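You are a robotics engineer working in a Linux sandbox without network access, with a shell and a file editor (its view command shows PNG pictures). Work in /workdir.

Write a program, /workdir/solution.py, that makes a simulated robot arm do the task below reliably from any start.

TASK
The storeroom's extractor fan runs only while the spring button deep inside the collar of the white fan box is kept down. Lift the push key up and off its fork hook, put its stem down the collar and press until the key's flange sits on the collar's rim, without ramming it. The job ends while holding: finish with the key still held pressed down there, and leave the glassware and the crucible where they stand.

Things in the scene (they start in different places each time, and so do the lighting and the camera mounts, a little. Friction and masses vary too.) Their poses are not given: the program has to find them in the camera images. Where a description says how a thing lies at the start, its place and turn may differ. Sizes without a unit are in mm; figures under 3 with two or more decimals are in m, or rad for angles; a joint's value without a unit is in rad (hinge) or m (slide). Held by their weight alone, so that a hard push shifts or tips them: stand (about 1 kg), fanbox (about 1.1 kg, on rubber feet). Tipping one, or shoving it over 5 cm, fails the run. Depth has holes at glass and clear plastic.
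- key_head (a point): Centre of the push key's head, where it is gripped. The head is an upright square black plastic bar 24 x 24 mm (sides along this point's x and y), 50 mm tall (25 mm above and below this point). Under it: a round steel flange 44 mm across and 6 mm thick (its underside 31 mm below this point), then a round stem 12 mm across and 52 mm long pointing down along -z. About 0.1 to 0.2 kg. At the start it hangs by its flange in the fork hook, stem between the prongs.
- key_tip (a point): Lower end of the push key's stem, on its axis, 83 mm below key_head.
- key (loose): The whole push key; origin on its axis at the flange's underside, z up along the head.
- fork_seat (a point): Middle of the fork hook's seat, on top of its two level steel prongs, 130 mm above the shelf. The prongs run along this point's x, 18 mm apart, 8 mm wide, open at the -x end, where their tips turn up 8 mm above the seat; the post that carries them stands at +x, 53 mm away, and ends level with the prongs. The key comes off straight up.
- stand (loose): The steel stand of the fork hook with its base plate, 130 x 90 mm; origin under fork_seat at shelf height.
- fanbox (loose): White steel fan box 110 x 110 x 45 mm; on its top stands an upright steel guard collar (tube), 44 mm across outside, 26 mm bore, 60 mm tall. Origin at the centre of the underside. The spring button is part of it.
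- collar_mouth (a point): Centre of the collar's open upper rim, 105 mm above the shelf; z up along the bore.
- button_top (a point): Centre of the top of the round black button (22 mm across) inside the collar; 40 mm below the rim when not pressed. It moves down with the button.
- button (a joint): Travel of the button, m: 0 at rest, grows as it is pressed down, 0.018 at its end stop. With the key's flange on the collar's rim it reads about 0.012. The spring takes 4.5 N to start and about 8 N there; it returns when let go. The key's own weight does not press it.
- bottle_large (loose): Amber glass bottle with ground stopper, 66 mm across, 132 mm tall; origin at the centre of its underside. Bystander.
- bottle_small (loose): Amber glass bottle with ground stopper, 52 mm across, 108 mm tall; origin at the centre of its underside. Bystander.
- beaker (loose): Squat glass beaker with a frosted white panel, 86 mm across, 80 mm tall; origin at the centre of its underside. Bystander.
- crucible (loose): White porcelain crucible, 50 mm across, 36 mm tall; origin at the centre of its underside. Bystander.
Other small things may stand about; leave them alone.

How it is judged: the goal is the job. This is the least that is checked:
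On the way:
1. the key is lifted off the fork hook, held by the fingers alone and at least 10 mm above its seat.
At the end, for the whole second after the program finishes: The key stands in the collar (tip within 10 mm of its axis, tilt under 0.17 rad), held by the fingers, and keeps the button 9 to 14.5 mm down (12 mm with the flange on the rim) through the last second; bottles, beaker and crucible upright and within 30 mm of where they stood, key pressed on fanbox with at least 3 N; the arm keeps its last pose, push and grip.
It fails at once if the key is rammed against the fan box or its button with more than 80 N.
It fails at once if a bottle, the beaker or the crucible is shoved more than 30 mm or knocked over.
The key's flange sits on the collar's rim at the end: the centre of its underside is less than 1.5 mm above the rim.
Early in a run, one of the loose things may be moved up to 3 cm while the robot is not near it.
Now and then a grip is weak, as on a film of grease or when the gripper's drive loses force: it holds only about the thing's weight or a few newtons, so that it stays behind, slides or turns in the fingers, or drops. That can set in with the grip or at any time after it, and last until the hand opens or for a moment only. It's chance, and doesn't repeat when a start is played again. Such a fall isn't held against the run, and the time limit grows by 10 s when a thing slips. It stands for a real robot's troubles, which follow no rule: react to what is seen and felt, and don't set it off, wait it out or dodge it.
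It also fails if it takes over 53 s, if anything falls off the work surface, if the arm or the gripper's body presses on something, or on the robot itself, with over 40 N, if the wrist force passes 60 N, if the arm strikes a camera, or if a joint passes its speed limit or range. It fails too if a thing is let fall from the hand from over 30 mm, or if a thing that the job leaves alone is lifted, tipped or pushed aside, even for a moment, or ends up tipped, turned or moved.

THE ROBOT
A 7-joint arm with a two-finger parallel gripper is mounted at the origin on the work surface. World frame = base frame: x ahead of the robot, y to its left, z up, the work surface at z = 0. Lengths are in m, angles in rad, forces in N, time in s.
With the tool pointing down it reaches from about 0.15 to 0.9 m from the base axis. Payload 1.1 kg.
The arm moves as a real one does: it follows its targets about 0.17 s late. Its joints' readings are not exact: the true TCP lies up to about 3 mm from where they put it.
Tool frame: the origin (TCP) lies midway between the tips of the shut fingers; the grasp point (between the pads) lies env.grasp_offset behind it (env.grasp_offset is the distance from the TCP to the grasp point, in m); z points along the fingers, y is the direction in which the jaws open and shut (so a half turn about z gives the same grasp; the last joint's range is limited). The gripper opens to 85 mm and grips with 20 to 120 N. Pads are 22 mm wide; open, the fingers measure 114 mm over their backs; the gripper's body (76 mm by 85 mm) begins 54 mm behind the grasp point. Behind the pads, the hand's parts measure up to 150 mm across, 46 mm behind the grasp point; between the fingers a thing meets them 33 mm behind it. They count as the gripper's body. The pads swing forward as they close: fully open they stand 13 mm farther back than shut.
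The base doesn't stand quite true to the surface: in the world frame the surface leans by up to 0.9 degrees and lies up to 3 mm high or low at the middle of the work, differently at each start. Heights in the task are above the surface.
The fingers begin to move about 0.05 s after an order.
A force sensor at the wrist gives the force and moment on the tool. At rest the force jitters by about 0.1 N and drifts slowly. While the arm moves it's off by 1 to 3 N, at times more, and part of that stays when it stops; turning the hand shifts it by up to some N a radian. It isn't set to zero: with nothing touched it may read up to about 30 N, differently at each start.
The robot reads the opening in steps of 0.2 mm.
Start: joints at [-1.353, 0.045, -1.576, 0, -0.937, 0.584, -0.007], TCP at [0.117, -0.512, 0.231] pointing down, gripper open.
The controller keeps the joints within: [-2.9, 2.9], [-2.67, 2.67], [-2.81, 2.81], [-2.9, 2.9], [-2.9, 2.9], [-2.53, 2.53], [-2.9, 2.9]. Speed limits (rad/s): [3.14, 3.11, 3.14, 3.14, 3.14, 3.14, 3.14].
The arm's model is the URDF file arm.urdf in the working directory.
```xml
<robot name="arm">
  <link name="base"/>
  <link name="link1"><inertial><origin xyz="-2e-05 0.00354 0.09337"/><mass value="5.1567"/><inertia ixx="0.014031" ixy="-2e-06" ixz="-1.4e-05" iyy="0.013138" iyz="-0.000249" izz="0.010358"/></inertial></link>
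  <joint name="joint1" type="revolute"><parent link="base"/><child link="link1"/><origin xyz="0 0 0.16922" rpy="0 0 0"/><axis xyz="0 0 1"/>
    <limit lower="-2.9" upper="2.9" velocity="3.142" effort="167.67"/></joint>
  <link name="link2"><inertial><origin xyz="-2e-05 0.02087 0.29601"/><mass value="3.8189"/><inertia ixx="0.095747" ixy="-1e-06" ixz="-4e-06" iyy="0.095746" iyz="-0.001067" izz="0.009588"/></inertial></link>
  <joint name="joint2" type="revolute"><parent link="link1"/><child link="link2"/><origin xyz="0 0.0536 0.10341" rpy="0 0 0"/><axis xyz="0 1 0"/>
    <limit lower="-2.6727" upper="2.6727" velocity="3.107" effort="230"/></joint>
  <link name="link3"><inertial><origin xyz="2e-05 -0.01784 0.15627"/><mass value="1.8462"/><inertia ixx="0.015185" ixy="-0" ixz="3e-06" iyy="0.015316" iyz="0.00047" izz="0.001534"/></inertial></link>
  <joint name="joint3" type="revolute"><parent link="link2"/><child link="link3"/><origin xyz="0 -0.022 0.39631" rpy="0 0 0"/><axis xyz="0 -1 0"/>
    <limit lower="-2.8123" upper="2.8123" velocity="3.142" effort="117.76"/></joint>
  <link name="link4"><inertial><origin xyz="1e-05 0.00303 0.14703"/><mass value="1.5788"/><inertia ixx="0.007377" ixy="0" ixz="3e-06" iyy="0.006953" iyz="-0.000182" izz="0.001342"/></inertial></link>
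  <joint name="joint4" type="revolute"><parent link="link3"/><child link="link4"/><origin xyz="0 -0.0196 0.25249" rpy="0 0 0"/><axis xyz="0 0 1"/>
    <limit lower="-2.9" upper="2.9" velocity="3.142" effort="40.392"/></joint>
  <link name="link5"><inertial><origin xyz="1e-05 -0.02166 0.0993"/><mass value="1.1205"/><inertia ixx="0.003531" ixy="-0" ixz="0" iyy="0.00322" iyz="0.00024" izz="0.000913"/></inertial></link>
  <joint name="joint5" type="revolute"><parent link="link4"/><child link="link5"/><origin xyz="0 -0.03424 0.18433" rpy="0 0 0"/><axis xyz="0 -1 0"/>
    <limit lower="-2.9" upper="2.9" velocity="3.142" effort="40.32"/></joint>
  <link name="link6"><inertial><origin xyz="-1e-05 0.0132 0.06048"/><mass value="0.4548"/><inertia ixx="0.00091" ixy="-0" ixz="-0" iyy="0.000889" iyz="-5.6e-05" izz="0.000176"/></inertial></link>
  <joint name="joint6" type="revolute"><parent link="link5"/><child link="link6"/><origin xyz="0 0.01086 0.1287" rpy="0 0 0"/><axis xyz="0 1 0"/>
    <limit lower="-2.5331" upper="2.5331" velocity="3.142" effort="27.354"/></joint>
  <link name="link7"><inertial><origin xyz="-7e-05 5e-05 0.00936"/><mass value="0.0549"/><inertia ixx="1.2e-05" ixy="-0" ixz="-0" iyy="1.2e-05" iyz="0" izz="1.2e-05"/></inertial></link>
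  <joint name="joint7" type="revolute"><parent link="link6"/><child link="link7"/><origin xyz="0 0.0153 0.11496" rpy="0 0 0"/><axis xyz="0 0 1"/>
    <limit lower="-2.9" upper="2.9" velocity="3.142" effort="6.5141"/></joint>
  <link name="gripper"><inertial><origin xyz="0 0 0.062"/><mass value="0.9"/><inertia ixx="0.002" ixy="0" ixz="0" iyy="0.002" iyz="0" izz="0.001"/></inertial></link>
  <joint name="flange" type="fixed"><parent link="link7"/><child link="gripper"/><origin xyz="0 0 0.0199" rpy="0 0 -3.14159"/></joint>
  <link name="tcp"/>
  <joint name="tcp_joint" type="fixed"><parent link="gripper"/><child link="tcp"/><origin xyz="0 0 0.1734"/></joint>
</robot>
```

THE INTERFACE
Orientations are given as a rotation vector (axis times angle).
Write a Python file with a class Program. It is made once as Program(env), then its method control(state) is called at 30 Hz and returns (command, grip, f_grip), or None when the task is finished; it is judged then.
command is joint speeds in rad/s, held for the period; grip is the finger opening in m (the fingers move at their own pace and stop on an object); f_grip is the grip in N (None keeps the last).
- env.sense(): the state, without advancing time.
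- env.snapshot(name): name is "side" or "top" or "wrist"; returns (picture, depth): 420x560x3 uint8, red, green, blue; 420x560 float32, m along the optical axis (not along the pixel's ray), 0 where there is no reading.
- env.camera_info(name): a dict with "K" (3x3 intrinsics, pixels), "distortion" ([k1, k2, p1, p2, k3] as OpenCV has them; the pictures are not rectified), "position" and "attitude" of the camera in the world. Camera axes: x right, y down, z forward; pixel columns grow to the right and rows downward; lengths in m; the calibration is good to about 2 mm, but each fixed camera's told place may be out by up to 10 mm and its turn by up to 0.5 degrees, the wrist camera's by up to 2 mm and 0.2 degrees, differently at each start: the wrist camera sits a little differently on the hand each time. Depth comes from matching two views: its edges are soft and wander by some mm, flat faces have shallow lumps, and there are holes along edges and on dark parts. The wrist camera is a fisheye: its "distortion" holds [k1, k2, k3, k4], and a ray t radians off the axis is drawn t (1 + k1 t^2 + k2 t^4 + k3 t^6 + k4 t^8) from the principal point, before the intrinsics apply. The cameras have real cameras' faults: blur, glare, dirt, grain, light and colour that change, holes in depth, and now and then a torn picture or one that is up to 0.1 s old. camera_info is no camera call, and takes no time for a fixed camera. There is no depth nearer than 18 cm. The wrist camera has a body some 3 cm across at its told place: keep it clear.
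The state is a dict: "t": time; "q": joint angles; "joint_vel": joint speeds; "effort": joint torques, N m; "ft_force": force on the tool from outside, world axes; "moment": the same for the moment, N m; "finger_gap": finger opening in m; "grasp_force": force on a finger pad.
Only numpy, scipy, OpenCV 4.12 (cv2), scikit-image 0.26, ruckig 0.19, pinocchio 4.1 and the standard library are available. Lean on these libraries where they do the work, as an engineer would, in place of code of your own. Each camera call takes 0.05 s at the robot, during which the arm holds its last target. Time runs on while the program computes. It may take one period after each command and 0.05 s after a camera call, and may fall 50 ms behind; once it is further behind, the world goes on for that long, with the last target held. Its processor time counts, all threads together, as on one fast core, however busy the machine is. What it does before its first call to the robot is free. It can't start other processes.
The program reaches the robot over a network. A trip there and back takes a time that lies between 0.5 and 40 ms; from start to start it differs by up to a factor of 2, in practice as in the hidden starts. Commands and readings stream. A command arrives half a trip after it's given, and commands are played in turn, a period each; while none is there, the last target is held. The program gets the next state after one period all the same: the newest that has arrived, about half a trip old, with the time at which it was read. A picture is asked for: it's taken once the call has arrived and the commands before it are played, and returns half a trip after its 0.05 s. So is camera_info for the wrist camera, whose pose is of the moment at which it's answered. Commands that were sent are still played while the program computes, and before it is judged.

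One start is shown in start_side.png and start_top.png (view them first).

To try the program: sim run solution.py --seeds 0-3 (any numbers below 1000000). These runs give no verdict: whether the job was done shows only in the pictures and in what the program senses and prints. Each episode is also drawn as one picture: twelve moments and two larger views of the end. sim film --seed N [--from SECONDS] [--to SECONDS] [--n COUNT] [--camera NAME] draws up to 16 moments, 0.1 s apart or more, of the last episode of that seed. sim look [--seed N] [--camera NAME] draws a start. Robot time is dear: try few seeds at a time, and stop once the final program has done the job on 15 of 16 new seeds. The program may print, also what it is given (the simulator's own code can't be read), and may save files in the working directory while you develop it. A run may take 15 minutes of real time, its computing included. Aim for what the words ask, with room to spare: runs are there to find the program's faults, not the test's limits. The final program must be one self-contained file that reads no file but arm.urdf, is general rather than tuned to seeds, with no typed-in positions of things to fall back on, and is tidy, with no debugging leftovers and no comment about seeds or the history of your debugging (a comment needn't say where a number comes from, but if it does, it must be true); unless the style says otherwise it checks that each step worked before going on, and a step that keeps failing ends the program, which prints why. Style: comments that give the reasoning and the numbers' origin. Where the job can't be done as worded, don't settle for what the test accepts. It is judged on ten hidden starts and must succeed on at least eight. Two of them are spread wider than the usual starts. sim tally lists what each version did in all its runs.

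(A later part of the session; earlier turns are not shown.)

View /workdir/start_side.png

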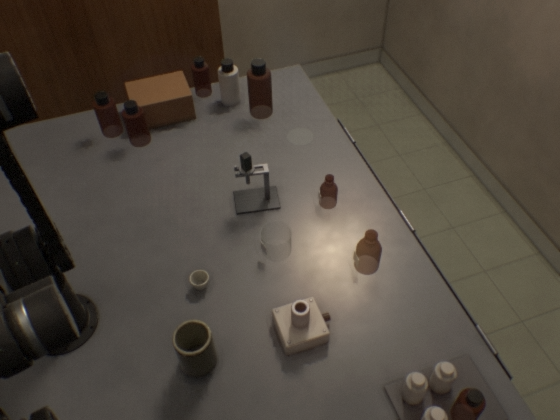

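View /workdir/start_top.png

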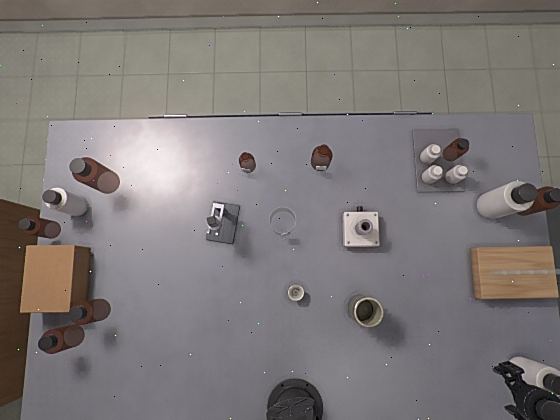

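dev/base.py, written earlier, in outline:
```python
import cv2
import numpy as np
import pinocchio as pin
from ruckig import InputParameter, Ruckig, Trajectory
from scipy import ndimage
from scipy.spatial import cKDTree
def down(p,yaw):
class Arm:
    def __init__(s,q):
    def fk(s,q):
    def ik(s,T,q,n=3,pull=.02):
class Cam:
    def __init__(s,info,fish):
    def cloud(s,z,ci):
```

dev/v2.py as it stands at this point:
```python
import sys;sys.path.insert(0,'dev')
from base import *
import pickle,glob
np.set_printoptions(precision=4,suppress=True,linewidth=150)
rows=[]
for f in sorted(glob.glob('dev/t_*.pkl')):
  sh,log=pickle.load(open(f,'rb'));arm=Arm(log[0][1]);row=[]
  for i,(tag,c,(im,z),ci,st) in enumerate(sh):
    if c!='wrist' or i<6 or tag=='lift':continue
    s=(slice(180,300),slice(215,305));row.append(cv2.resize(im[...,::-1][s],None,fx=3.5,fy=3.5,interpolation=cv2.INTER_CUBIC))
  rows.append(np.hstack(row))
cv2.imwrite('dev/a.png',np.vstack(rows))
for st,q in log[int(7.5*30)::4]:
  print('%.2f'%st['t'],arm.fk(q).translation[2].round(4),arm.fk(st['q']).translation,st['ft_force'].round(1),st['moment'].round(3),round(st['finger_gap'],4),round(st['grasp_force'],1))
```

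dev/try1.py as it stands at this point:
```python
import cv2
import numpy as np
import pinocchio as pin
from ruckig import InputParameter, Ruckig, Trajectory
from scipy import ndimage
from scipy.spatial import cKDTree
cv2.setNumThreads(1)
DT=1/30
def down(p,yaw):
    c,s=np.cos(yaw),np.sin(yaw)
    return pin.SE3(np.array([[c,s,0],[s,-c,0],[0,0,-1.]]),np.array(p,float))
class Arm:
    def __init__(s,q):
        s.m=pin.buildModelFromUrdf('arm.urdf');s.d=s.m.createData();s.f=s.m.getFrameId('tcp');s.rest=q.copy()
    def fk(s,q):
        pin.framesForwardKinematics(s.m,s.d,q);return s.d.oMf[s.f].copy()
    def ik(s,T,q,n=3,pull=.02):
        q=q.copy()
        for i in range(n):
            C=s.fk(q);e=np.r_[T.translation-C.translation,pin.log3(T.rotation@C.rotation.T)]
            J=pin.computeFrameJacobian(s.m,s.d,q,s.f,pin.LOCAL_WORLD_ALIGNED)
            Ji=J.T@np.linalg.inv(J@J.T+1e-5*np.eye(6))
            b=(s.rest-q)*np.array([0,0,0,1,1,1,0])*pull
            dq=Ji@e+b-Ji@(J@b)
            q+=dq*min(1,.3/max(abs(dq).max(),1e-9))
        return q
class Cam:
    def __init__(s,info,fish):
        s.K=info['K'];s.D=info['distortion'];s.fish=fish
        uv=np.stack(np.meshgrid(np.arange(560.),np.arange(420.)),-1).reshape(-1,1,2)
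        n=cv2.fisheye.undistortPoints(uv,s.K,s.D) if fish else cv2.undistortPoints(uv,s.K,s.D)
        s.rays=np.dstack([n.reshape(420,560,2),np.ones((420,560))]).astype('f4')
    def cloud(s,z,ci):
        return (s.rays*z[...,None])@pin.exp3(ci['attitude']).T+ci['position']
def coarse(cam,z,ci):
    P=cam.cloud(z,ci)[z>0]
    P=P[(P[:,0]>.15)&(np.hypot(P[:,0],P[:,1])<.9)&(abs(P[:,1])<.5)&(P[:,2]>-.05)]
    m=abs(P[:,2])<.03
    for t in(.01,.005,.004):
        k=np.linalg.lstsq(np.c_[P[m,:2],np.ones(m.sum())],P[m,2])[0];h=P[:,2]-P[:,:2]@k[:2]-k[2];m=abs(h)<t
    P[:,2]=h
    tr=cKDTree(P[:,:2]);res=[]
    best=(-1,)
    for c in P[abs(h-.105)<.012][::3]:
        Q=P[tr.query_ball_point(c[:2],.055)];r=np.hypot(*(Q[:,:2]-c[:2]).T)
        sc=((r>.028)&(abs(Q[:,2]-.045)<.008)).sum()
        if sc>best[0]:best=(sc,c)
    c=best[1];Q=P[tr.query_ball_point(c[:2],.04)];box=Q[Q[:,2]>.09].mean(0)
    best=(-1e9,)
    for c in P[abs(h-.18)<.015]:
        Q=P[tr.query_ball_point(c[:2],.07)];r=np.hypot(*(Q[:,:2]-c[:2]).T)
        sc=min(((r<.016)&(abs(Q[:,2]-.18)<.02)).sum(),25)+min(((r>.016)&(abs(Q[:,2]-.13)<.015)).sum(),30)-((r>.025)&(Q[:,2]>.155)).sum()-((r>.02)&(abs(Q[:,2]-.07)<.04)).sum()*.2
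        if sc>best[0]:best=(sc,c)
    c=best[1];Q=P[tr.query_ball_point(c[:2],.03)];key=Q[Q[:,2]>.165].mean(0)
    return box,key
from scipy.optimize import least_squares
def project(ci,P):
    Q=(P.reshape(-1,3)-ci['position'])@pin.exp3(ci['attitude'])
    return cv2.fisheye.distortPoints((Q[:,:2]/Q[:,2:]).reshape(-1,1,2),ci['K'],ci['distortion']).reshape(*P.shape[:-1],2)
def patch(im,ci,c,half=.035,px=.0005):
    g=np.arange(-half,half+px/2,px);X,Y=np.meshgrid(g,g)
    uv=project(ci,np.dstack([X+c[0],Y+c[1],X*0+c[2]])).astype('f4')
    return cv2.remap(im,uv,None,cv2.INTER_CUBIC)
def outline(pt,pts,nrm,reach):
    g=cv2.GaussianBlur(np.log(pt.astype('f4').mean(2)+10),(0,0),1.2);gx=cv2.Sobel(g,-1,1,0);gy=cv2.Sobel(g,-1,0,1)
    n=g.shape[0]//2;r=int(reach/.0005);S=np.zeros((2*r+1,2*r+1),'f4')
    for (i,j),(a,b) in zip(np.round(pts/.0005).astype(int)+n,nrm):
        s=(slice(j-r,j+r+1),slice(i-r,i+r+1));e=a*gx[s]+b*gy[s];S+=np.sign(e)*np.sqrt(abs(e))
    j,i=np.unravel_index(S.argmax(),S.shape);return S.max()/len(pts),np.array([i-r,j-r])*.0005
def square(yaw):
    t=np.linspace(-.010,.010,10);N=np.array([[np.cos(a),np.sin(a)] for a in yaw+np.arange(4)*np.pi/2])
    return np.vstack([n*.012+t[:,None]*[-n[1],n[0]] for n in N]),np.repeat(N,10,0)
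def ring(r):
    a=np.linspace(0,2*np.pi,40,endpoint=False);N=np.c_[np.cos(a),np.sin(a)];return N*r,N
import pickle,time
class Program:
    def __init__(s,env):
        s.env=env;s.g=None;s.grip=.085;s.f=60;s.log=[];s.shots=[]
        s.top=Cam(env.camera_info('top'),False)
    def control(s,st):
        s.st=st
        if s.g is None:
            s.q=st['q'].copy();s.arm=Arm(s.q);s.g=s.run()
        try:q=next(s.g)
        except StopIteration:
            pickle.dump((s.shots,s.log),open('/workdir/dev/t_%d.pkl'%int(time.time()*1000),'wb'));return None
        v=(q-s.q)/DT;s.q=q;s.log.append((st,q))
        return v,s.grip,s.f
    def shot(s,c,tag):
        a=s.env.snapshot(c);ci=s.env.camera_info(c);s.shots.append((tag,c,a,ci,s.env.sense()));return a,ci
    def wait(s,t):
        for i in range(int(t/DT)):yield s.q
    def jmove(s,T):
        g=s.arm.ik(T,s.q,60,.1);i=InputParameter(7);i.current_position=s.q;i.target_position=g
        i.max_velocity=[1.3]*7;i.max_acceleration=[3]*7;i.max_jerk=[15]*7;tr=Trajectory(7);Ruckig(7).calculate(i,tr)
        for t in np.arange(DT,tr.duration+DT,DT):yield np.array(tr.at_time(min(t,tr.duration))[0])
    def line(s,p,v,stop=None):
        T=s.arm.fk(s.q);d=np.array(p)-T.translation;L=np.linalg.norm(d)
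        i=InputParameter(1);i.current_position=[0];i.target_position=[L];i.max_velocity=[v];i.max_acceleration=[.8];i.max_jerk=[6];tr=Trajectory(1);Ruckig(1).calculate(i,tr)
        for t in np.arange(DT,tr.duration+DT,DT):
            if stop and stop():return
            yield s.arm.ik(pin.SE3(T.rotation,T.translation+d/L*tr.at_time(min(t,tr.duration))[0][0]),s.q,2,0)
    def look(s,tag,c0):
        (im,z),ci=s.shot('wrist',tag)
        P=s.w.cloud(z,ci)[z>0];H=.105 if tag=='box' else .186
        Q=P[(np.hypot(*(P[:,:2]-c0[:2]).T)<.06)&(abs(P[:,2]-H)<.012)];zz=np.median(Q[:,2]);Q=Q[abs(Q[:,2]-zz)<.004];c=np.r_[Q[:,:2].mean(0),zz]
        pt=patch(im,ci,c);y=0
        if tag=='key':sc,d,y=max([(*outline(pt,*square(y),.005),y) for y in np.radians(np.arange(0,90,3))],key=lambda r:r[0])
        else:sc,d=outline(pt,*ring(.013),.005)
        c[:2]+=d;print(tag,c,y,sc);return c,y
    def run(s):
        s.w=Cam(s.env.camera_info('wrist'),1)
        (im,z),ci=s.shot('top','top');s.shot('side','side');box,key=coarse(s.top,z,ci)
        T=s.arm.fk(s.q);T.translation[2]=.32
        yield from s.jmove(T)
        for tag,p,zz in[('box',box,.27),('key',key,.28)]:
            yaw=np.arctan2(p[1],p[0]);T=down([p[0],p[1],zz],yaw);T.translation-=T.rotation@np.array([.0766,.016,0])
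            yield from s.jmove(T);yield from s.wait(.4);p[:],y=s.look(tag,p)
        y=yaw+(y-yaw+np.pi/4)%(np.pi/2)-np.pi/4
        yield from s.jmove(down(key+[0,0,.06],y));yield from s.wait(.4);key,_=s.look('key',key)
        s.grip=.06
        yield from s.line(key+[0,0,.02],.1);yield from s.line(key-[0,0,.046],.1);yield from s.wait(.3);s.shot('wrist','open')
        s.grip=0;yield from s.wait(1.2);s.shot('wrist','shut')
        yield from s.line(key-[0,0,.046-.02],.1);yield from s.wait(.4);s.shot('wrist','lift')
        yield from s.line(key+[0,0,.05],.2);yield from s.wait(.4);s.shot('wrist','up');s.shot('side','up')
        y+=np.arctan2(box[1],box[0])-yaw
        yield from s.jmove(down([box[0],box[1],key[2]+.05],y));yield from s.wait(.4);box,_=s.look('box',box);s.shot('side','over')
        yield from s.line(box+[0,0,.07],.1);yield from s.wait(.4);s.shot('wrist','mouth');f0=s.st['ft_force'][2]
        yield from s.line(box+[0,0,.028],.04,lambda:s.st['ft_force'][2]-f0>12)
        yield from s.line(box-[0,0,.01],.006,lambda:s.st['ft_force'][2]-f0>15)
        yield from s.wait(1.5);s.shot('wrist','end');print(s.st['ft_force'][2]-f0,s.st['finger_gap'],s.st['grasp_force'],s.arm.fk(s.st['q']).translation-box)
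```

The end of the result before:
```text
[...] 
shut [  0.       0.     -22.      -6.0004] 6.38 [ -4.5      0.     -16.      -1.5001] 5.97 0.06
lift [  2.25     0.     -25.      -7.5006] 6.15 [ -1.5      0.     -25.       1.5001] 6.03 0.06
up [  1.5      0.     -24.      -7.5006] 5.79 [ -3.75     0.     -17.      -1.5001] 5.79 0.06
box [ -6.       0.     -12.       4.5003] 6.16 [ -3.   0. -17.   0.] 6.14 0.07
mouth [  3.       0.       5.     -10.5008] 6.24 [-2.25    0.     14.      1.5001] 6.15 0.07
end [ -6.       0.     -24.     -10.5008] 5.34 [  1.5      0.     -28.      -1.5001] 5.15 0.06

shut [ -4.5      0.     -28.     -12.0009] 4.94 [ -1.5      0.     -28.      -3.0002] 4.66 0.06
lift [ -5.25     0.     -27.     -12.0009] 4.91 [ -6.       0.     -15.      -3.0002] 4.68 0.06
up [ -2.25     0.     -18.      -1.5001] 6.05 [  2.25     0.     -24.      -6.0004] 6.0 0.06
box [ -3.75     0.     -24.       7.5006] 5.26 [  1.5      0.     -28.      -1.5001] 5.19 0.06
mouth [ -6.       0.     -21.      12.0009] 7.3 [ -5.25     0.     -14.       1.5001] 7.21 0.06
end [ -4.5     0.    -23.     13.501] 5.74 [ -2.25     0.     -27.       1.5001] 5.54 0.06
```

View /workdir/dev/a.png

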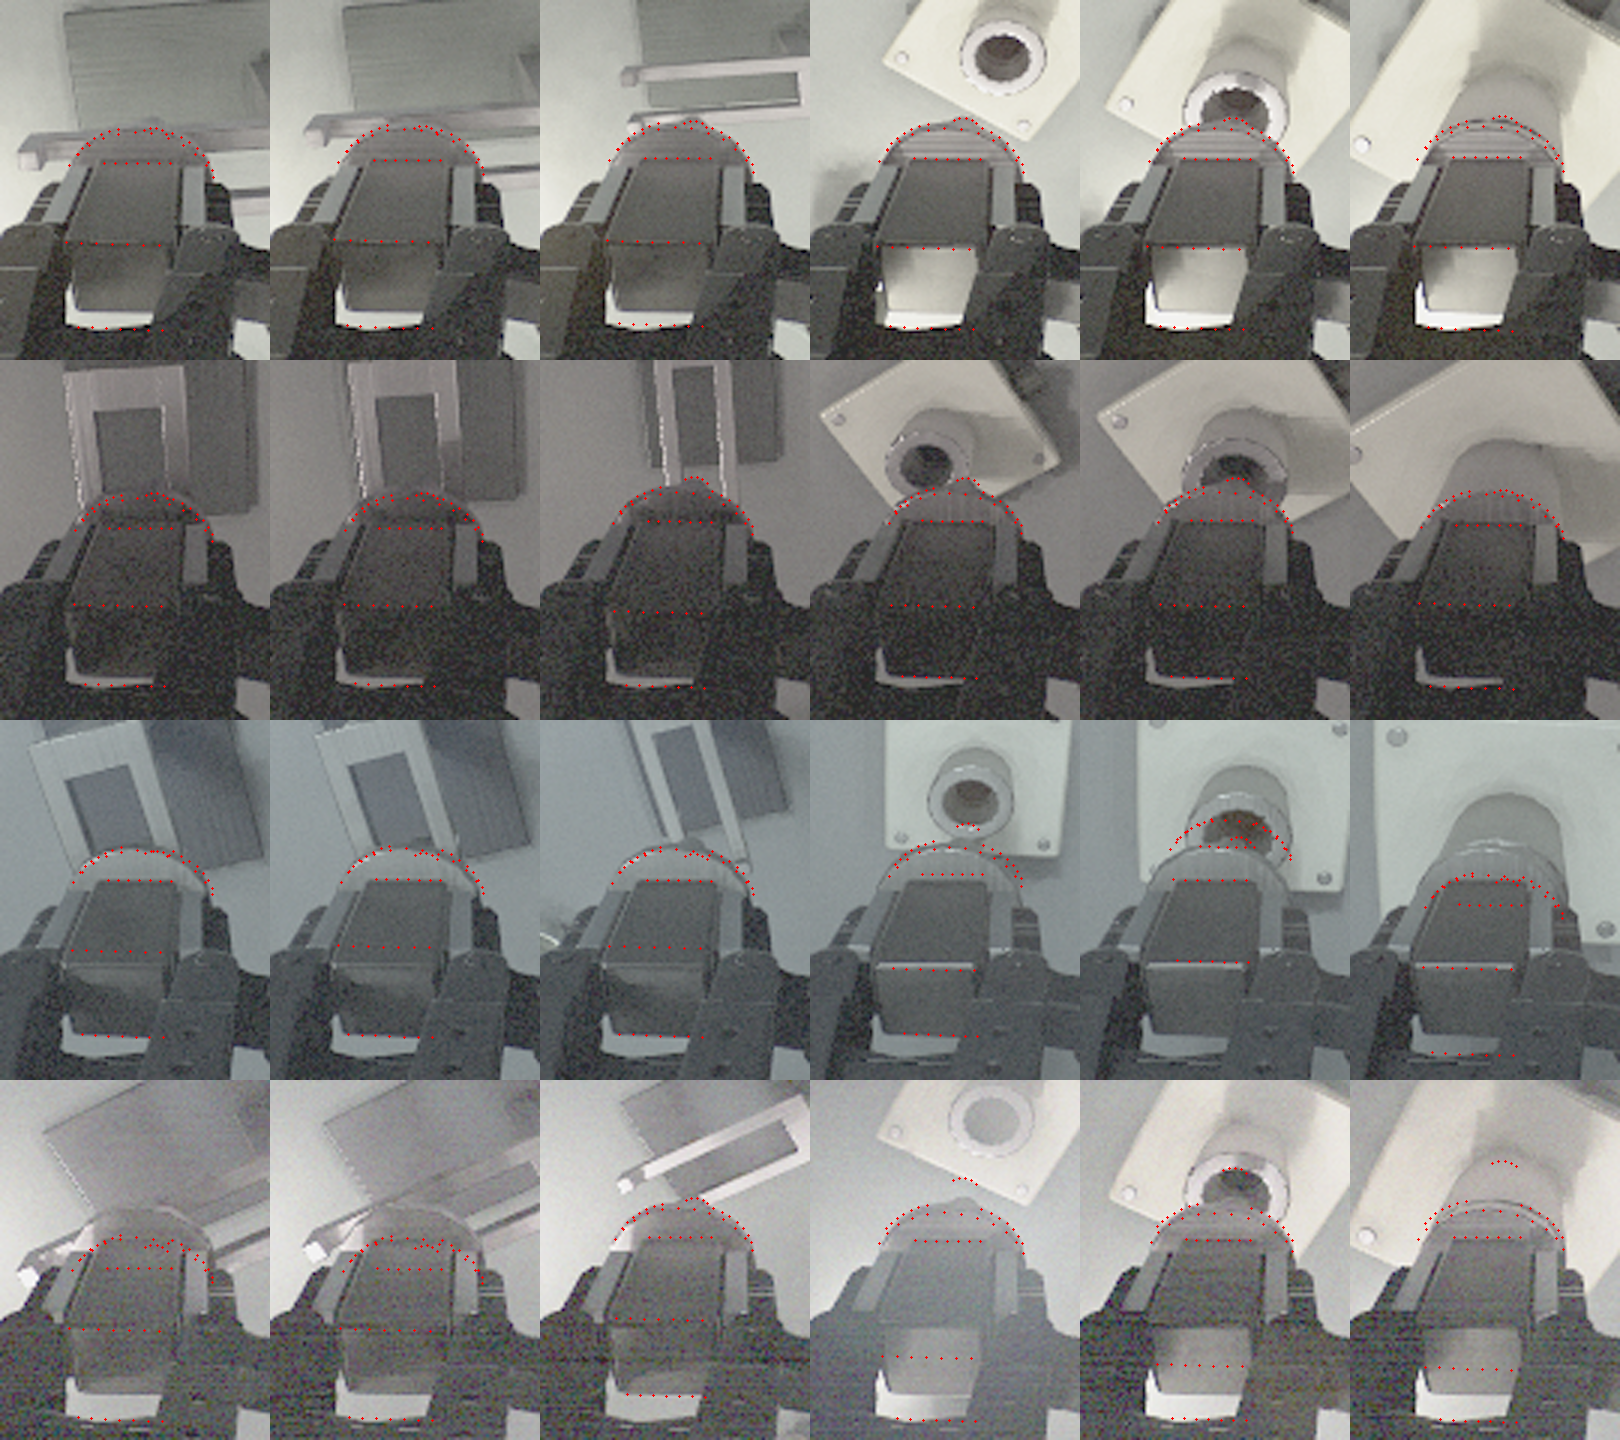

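```bash
cd /workdir; mkdir -p dev/old; mv dev/t_* dev/old/; sed -i 's/s.wait(1.2)/s.wait(.8)/; s/s.wait(1.5)/s.wait(.6)/; s/box-\[0,0,.01\],.006/box-[0,0,.01],.012/; s/print(tag,c,y,sc);//' dev/try1.py; sim run dev/try1.py --seeds 8-17 | grep -v -e drawn -e printed
cat > dev/v3.py <<'E'
import sys;sys.path.insert(0,'dev')
from base import *
import pickle,glob
np.set_printoptions(precision=4,suppress=True,linewidth=150)
for f in sorted(glob.glob('dev/t_*.pkl')):
  sh,log=pickle.load(open(f,'rb'));f0=sh[5][4]['ft_force'][2]
  print(f[-10:],' | '.join('%s %.1f %.1f %.0f'%(tag,st['ft_force'][2]-f0,st['finger_gap']*1e3,st['grasp_force']) for tag,c,_,ci,st in sh[6:] if c=='wrist'))
E
python3 dev/v3.py
```

```text
seed 8: ran (19.47 s, 0.12 s of it while the program computed)
  peaks (forces smoothed over 0.04 s; joint_speed as a share of its limit): {'wrist_N': 20.67, 'joint_speed': 0.41}
    21.701630520674406 0.023326 61.61274790763855 [ 0.00155732 -0.00039227  0.01132723]
seed 9: ran (19.6 s, 0.11 s of it while the program computed)
  peaks (forces smoothed over 0.04 s; joint_speed as a share of its limit): {'wrist_N': 16.67, 'joint_speed': 0.41}
    18.04586437643669 0.023326 61.0599160194397 [0.00118105 0.00019343 0.01115525]
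seed 10: ran (19.36 s, 0.11 s of it while the program computed)
  peaks (forces smoothed over 0.04 s; joint_speed as a share of its limit): {'wrist_N': 18.83, 'joint_speed': 0.41}
    20.059009408266935 0.023326 61.425122022628784 [ 0.00143289 -0.00066318  0.01070418]
seed 11: ran (16.7 s, 0.11 s of it while the program computed)
  peaks (forces smoothed over 0.04 s; joint_speed as a share of its limit): {'wrist_N': 49.63, 'joint_speed': 0.41}
    49.82861126279504 0.023754 63.33500910317525 [ 0.00187074 -0.00030885  0.06266477]
seed 12: ran (20.36 s, 0.05 s of it while the program computed)
  peaks (forces smoothed over 0.04 s; joint_speed as a share of its limit): {'wrist_N': 21.84, 'joint_speed': 0.41}
    22.836939693943748 0.023326 61.764771938323975 [0.00082846 0.00035674 0.01123431]
seed 13: ran (19.4 s, 0.05 s of it while the program computed)
  peaks (forces smoothed over 0.04 s; joint_speed as a share of its limit): {'wrist_N': 18.66, 'joint_speed': 0.41}
    19.811818242956605 0.023326 61.3665497303009 [0.0016923  0.00033171 0.01140509]
seed 14: ran (19.95 s, 0.05 s of it while the program computed)
  peaks (forces smoothed over 0.04 s; joint_speed as a share of its limit): {'wrist_N': 18.62, 'joint_speed': 0.41}
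    19.019128914284806 0.023326 61.23302936553955 [0.00091153 0.00033694 0.01155041]
seed 15: ran (19.91 s, 0.12 s of it while the program computed)
  peaks (forces smoothed over 0.04 s; joint_speed as a share of its limit): {'wrist_N': 22.32, 'joint_speed': 0.41}
    23.688914912735896 0.023326 61.597800850868225 [ 0.00096779 -0.00039939  0.01108633]
seed 16: ran (19.52 s)
  peaks (forces smoothed over 0.04 s; joint_speed as a share of its limit): {'wrist_N': 21.46, 'joint_speed': 0.41}
    22.67507846422955 0.023326 67.00135231018066 [0.00119969 0.00049438 0.01308855]
seed 17: ran (20.02 s)
  peaks (forces smoothed over 0.04 s; joint_speed as a share of its limit): {'wrist_N': 23.08, 'joint_speed': 0.41}
    24.489537704474326 0.023326 73.02098149317317 [ 0.00139087 -0.00060305  0.00596389]
10 run
823077.pkl shut 11.8 23.8 59 | lift -1.1 23.8 58 | up -1.3 23.8 58 | box -1.4 23.8 58 | mouth -1.1 23.8 58 | end 48.5 23.8 63
823686.pkl shut 7.0 23.3 60 | lift -1.7 23.3 59 | up -1.7 23.3 59 | box -1.7 23.3 59 | mouth -1.6 23.3 59 | end 18.3 23.3 61
824314.pkl shut 5.3 23.3 60 | lift -1.3 23.3 59 | up -1.3 23.3 59 | box -1.0 23.3 59 | mouth -1.4 23.3 59 | end 16.5 23.3 61
824738.pkl shut 6.5 23.3 60 | lift -1.5 23.3 59 | up -1.8 23.3 59 | box -1.6 23.3 59 | mouth -1.4 23.3 59 | end 20.3 23.3 62
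843474.pkl shut 6.6 23.3 60 | lift -1.2 23.3 59 | up -1.3 23.3 59 | box -0.9 23.3 59 | mouth -1.4 23.3 59 | end 18.2 23.3 61
844304.pkl shut 7.0 23.3 60 | lift -1.4 23.3 59 | up -1.5 23.3 59 | box -1.2 23.3 59 | mouth -1.5 23.3 59 | end 21.4 23.3 62
844645.pkl shut 5.5 23.3 59 | lift -1.3 23.3 59 | up -1.5 23.3 59 | box -1.2 23.3 59 | mouth -1.3 23.3 59 | end 17.6 23.3 61
846018.pkl shut 10.1 23.3 60 | lift -1.9 23.3 59 | up -2.1 23.3 59 | box -1.9 23.3 59 | mouth -1.8 23.3 59 | end 21.8 23.3 62
863156.pkl shut 0.8 24.0 10 | lift -1.7 23.3 64 | up -1.9 23.3 64 | box -1.7 23.3 64 | mouth -1.7 23.3 64 | end 21.1 23.3 67
868305.pkl shut 7.6 23.3 60 | lift -2.3 23.3 59 | up -2.1 23.3 59 | box -2.0 23.3 59 | mouth -2.0 23.3 59 | end 22.6 23.3 73
```

```bash
cd /workdir; cat > dev/v4.py <<'E'
import sys;sys.path.insert(0,'dev')
from base import *
import pickle,glob
np.set_printoptions(precision=4,suppress=True,linewidth=150)
rows=[]
for k,a,b in [('823077',7,9),('863156',7,12),('868305',14,21)]:
  sh,log=pickle.load(open(glob.glob(f'dev/t_*{k}.pkl')[0],'rb'));arm=Arm(log[0][1]);row=[]
  for i,(tag,c,(im,z),ci,st) in enumerate(sh):
    if c!='wrist' or i<5 or tag=='lift':continue
    s=(slice(180,300),slice(215,305));row.append(cv2.resize(im[...,::-1][s],None,fx=3,fy=3,interpolation=cv2.INTER_CUBIC))
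  rows.append(np.hstack(row));print(k)
  for st,q in log[::4]:
    if a<st['t']<b:print('%.2f'%st['t'],arm.fk(q).translation[2].round(4),arm.fk(st['q']).translation,st['ft_force'].round(1),st['moment'].round(3),round(st['finger_gap'],4),round(st['grasp_force'],1))
cv2.imwrite('dev/a.png',np.vstack(rows))
E
python3 dev/v4.py
```

View /workdir/dev/a.png

```text
823077
7.03 0.1925 [0.4652 0.1177 0.201 ] [-4.8  3.1 -3.3] [-0.003  0.037  0.023] 0.0599 0.0
7.16 0.1794 [0.4661 0.118  0.1977] [-5.1  3.1 -2.9] [-0.003  0.027  0.023] 0.0599 0.0
7.29 0.1661 [0.4657 0.1182 0.1872] [-4.6  2.6 -3.2] [0.001 0.022 0.02 ] 0.0599 0.0
7.42 0.1527 [0.4651 0.1183 0.1738] [-5.2  2.8 -3.9] [-0.007  0.028  0.018] 0.0599 0.0
7.56 0.1398 [0.4651 0.1184 0.1604] [-5.   2.9 -3.5] [-0.011  0.034  0.029] 0.0599 0.0
7.69 0.134 [0.4651 0.1185 0.1474] [-4.8  3.4 -3. ] [-0.003  0.026  0.02 ] 0.0599 0.0
7.83 0.1338 [0.4646 0.1184 0.1376] [-4.3  2.9 -3.8] [-0.001  0.023  0.026] 0.0599 0.0
7.96 0.1338 [0.465  0.1185 0.1349] [-4.8  3.2 -3.7] [-0.003  0.015  0.026] 0.0599 0.0
8.09 0.1338 [0.4654 0.1186 0.1349] [-4.7  3.  -3.3] [-0.002  0.026  0.022] 0.0599 0.0
8.31 0.1338 [0.4653 0.1186 0.1347] [-4.4  2.9 -3.5] [-0.006  0.03   0.013] 0.0518 0.0
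8.44 0.1338 [0.4653 0.1186 0.1347] [-4.6  2.8 -3.5] [-0.006  0.023  0.025] 0.0317 0.0
8.57 0.1338 [0.4656 0.1186 0.1348] [-6.6  2.2  8.6] [-0.169  0.41   0.018] 0.0238 59.4
8.71 0.1338 [0.4656 0.1186 0.1348] [-6.5  2.2  8.4] [-0.172  0.411  0.021] 0.0238 59.4
8.84 0.1338 [0.4656 0.1186 0.1348] [-6.6  2.3  8.4] [-0.166  0.404  0.011] 0.0238 59.4
8.97 0.1339 [0.4656 0.1186 0.1348] [-6.6  2.3  8.5] [-0.174  0.399  0.023] 0.0238 59.4
863156
7.04 0.2087 [ 0.4601 -0.1298  0.2134] [ 3.7 -0.5  2.7] [-0.07  -0.04   0.064] 0.0599 0.0
7.17 0.2017 [ 0.4604 -0.1299  0.2102] [ 3.7 -0.8  3.7] [-0.073 -0.059  0.059] 0.0599 0.0
7.31 0.1886 [ 0.4613 -0.13    0.2069] [ 3.7 -1.1  4.1] [-0.072 -0.06   0.06 ] 0.0599 0.0
7.44 0.1753 [ 0.4612 -0.1296  0.1964] [ 3.8 -1.   3.5] [-0.064 -0.046  0.058] 0.0599 0.0
7.58 0.1619 [ 0.4607 -0.1293  0.1829] [ 3.6 -1.   3.9] [-0.07  -0.051  0.059] 0.0599 0.0
7.71 0.149 [ 0.4608 -0.1292  0.1696] [ 4.6 -1.4  3.5] [-0.064 -0.054  0.053] 0.0599 0.0
7.84 0.1431 [ 0.4608 -0.1292  0.1566] [ 3.7 -1.3  3.6] [-0.074 -0.056  0.065] 0.0599 0.0
7.97 0.143 [ 0.4603 -0.129   0.1467] [ 3.5 -1.1  3.3] [-0.065 -0.037  0.059] 0.0599 0.0
8.11 0.143 [ 0.4607 -0.1291  0.1441] [ 3.8 -1.   3.4] [-0.064 -0.051  0.059] 0.0599 0.0
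8.24 0.143 [ 0.4611 -0.1293  0.1441] [ 3.7 -1.   3.9] [-0.07  -0.043  0.049] 0.0599 0.0
8.45 0.143 [ 0.461  -0.1292  0.1439] [ 3.6 -0.8  3.5] [-0.054 -0.048  0.057] 0.0518 0.0
8.58 0.143 [ 0.461  -0.1292  0.1438] [ 3.5 -0.7  3.6] [-0.062 -0.034  0.055] 0.0317 0.0
8.72 0.143 [ 0.4613 -0.1293  0.144 ] [ 3.1 -0.6 11.9] [-0.149  0.14   0.047] 0.0233 59.8
8.85 0.143 [ 0.4613 -0.1293  0.144 ] [ 3.  -0.4 12.1] [-0.151  0.134  0.037] 0.0233 59.8
8.98 0.143 [ 0.4613 -0.1293  0.1439] [ 3.8 -0.9  6.1] [-0.107 -0.031  0.051] 0.0233 59.2
9.12 0.143 [ 0.4613 -0.1293  0.1438] [ 3.8 -0.8  4.5] [-0.126 -0.06   0.057] 0.024 10.5
9.32 0.1474 [ 0.4613 -0.1293  0.1438] [ 3.7 -0.9  4.7] [-0.113 -0.048  0.056] 0.024 10.0
9.46 0.1581 [ 0.4612 -0.1293  0.1438] [ 3.6 -0.9  4.7] [-0.117 -0.053  0.057] 0.024 10.0
9.59 0.1629 [ 0.4588 -0.1286  0.148 ] [ 3.3 -0.3  2. ] [-0.05   0.005  0.048] 0.0233 63.9
9.72 0.163 [ 0.4606 -0.1291  0.1583] [ 3.2 -0.4  2.3] [-0.07  -0.049  0.055] 0.0233 63.9
9.86 0.163 [ 0.4611 -0.1293  0.1624] [ 3.9 -1.   2.2] [-0.089 -0.049  0.057] 0.0233 63.9
9.99 0.163 [ 0.4607 -0.1292  0.1629] [ 3.7 -0.9  2.2] [-0.074 -0.043  0.062] 0.0233 63.9
10.20 0.1633 [ 0.4607 -0.1292  0.1634] [ 3.6 -0.8  2.2] [-0.064 -0.055  0.053] 0.0233 63.9
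10.33 0.1707 [ 0.4608 -0.1292  0.1636] [ 3.7 -0.8  2.1] [-0.067 -0.056  0.051] 0.0233 63.9
10.47 0.1914 [ 0.4602 -0.129   0.167 ] [ 3.7 -0.7  1.2] [-0.053 -0.055  0.046] 0.0233 63.9
10.60 0.2172 [ 0.4601 -0.129   0.1809] [ 3.6 -0.8  1.5] [-0.077 -0.048  0.06 ] 0.0233 63.9
10.73 0.2346 [ 0.4612 -0.1293  0.2048] [ 3.7 -0.6  2. ] [-0.059 -0.064  0.054] 0.0233 63.9
10.87 0.239 [ 0.462  -0.1295  0.2269] [ 3.2 -0.8  3.6] [-0.064 -0.035  0.051] 0.0233 64.0
11.00 0.239 [ 0.4617 -0.1294  0.2374] [ 3.7 -0.7  2.5] [-0.066 -0.05   0.052] 0.0233 64.0
11.13 0.239 [ 0.4607 -0.1291  0.2389] [ 3.6 -0.8  2. ] [-0.069 -0.055  0.063] 0.0233 64.0
11.27 0.239 [ 0.4604 -0.1291  0.2391] [ 4.  -0.7  2. ] [-0.061 -0.064  0.061] 0.0233 64.0
11.54 0.239 [ 0.4606 -0.1291  0.2394] [ 4.  -0.7  2.1] [-0.056 -0.057  0.052] 0.0233 64.0
11.68 0.2394 [ 0.4606 -0.1287  0.2399] [ 3.4 -1.3  1.6] [-0.098 -0.035  0.049] 0.0233 64.0
11.81 0.2418 [ 0.4657 -0.1228  0.2426] [ 2.8 -1.6  2.3] [-0.148  0.067  0.062] 0.0233 64.0
11.94 0.2485 [ 0.489  -0.1018  0.2441] [ 2.4 -1.1  1.6] [-0.218  0.064  0.068] 0.0233 64.0
868305
14.09 0.1721 [ 0.4435 -0.1938  0.1789] [ 8.1  0.9 -5. ] [0.046 0.314 0.295] 0.0233 59.3
14.22 0.1721 [ 0.4433 -0.1951  0.1737] [ 7.5  1.  -4.5] [0.058 0.297 0.286] 0.0233 59.3
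14.36 0.1721 [ 0.4439 -0.1955  0.1732] [ 7.8  1.  -4.2] [0.064 0.293 0.295] 0.0233 59.3
14.49 0.1721 [ 0.4441 -0.1956  0.1733] [ 7.8  1.1 -4.4] [0.065 0.303 0.292] 0.0233 59.3
14.72 0.1701 [ 0.4439 -0.1955  0.173 ] [ 7.6  1.1 -4.4] [0.064 0.303 0.285] 0.0233 59.3
14.85 0.1647 [ 0.4441 -0.1956  0.1722] [ 7.9  1.  -4.5] [0.057 0.292 0.29 ] 0.0233 59.3
14.98 0.1594 [ 0.444  -0.1956  0.1681] [ 7.6  0.5 -4.1] [0.064 0.305 0.289] 0.0233 59.3
15.12 0.1541 [ 0.4437 -0.1956  0.1628] [ 8.   1.1 -3.9] [0.062 0.305 0.293] 0.0233 59.3
15.25 0.1487 [ 0.4437 -0.1956  0.1575] [ 7.8  1.3 -4.3] [0.057 0.303 0.289] 0.0233 59.3
15.38 0.1434 [ 0.4438 -0.1956  0.1522] [ 7.9  0.9 -4.5] [0.069 0.304 0.294] 0.0233 59.3
15.52 0.1381 [ 0.4439 -0.1956  0.147 ] [ 7.6  1.1 -4.5] [0.064 0.302 0.284] 0.0233 59.3
15.65 0.1327 [ 0.4439 -0.1956  0.1416] [ 8.   1.  -4.4] [0.059 0.308 0.302] 0.0233 59.3
15.78 0.1301 [ 0.4439 -0.1955  0.1363] [ 7.9  1.  -4.2] [0.062 0.304 0.291] 0.0233 59.3
15.92 0.1295 [ 0.4437 -0.1954  0.1321] [ 7.8  1.1 -4.5] [0.058 0.308 0.296] 0.0233 59.3
16.05 0.1279 [ 0.4439 -0.1955  0.1308] [ 7.5  0.9 -4.1] [0.064 0.285 0.287] 0.0233 59.3
16.18 0.1263 [ 0.4441 -0.1956  0.1296] [ 7.5  1.1 -4.1] [0.061 0.297 0.276] 0.0233 59.3
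16.32 0.1247 [ 0.444  -0.1955  0.1279] [ 7.9  1.1 -4.5] [0.052 0.314 0.295] 0.0233 59.3
16.45 0.1231 [ 0.444  -0.1955  0.1262] [ 8.   1.2 -4.1] [0.053 0.313 0.292] 0.0233 59.3
16.58 0.1215 [ 0.4441 -0.1955  0.125 ] [7.1 1.6 0.2] [0.208 0.45  0.285] 0.0233 59.9
16.72 0.1199 [ 0.4441 -0.1956  0.1236] [7.2 2.  0.7] [0.306 0.482 0.289] 0.0233 60.0
16.85 0.1183 [ 0.4441 -0.1955  0.1218] [7.3 1.9 1.1] [0.352 0.442 0.293] 0.0233 60.0
16.98 0.1167 [ 0.4441 -0.1955  0.1201] [7.3 2.3 1.7] [0.357 0.426 0.296] 0.0233 60.1
17.12 0.1151 [ 0.4441 -0.1955  0.1184] [7.3 2.4 1.9] [0.39  0.421 0.28 ] 0.0233 60.2
17.25 0.1135 [ 0.4441 -0.1956  0.1168] [7.4 2.3 2.5] [0.423 0.415 0.285] 0.0233 60.2
17.38 0.1119 [ 0.4442 -0.1956  0.1152] [7.5 2.6 2.7] [0.45  0.416 0.288] 0.0233 60.3
17.52 0.1103 [ 0.4442 -0.1956  0.1137] [7.4 2.9 2.8] [0.445 0.399 0.283] 0.0233 60.4
17.65 0.1087 [ 0.4442 -0.1955  0.112 ] [7.2 2.8 2.6] [0.427 0.408 0.282] 0.0233 60.4
17.78 0.1071 [ 0.4442 -0.1956  0.1104] [7.6 2.7 3.1] [0.452 0.408 0.292] 0.0233 60.4
17.92 0.1055 [ 0.4442 -0.1955  0.1089] [7.2 2.9 3.3] [0.496 0.408 0.279] 0.0233 61.4
18.05 0.1047 [ 0.4444 -0.1956  0.1082] [ 6.2  4.  14.1] [0.916 0.727 0.308] 0.0233 68.8
18.18 0.1047 [ 0.4446 -0.1957  0.1081] [ 5.   4.4 19.9] [1.065 0.928 0.308] 0.0233 72.2
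18.32 0.1047 [ 0.4448 -0.1959  0.1081] [ 5.   4.3 20.1] [1.056 0.98  0.313] 0.0233 73.0
18.45 0.1047 [ 0.4448 -0.1958  0.1081] [ 4.8  4.2 20.3] [1.064 0.983 0.306] 0.0233 73.0
18.58 0.1047 [ 0.4448 -0.1958  0.1081] [ 5.   4.4 20.1] [1.066 0.982 0.309] 0.0233 73.0
```

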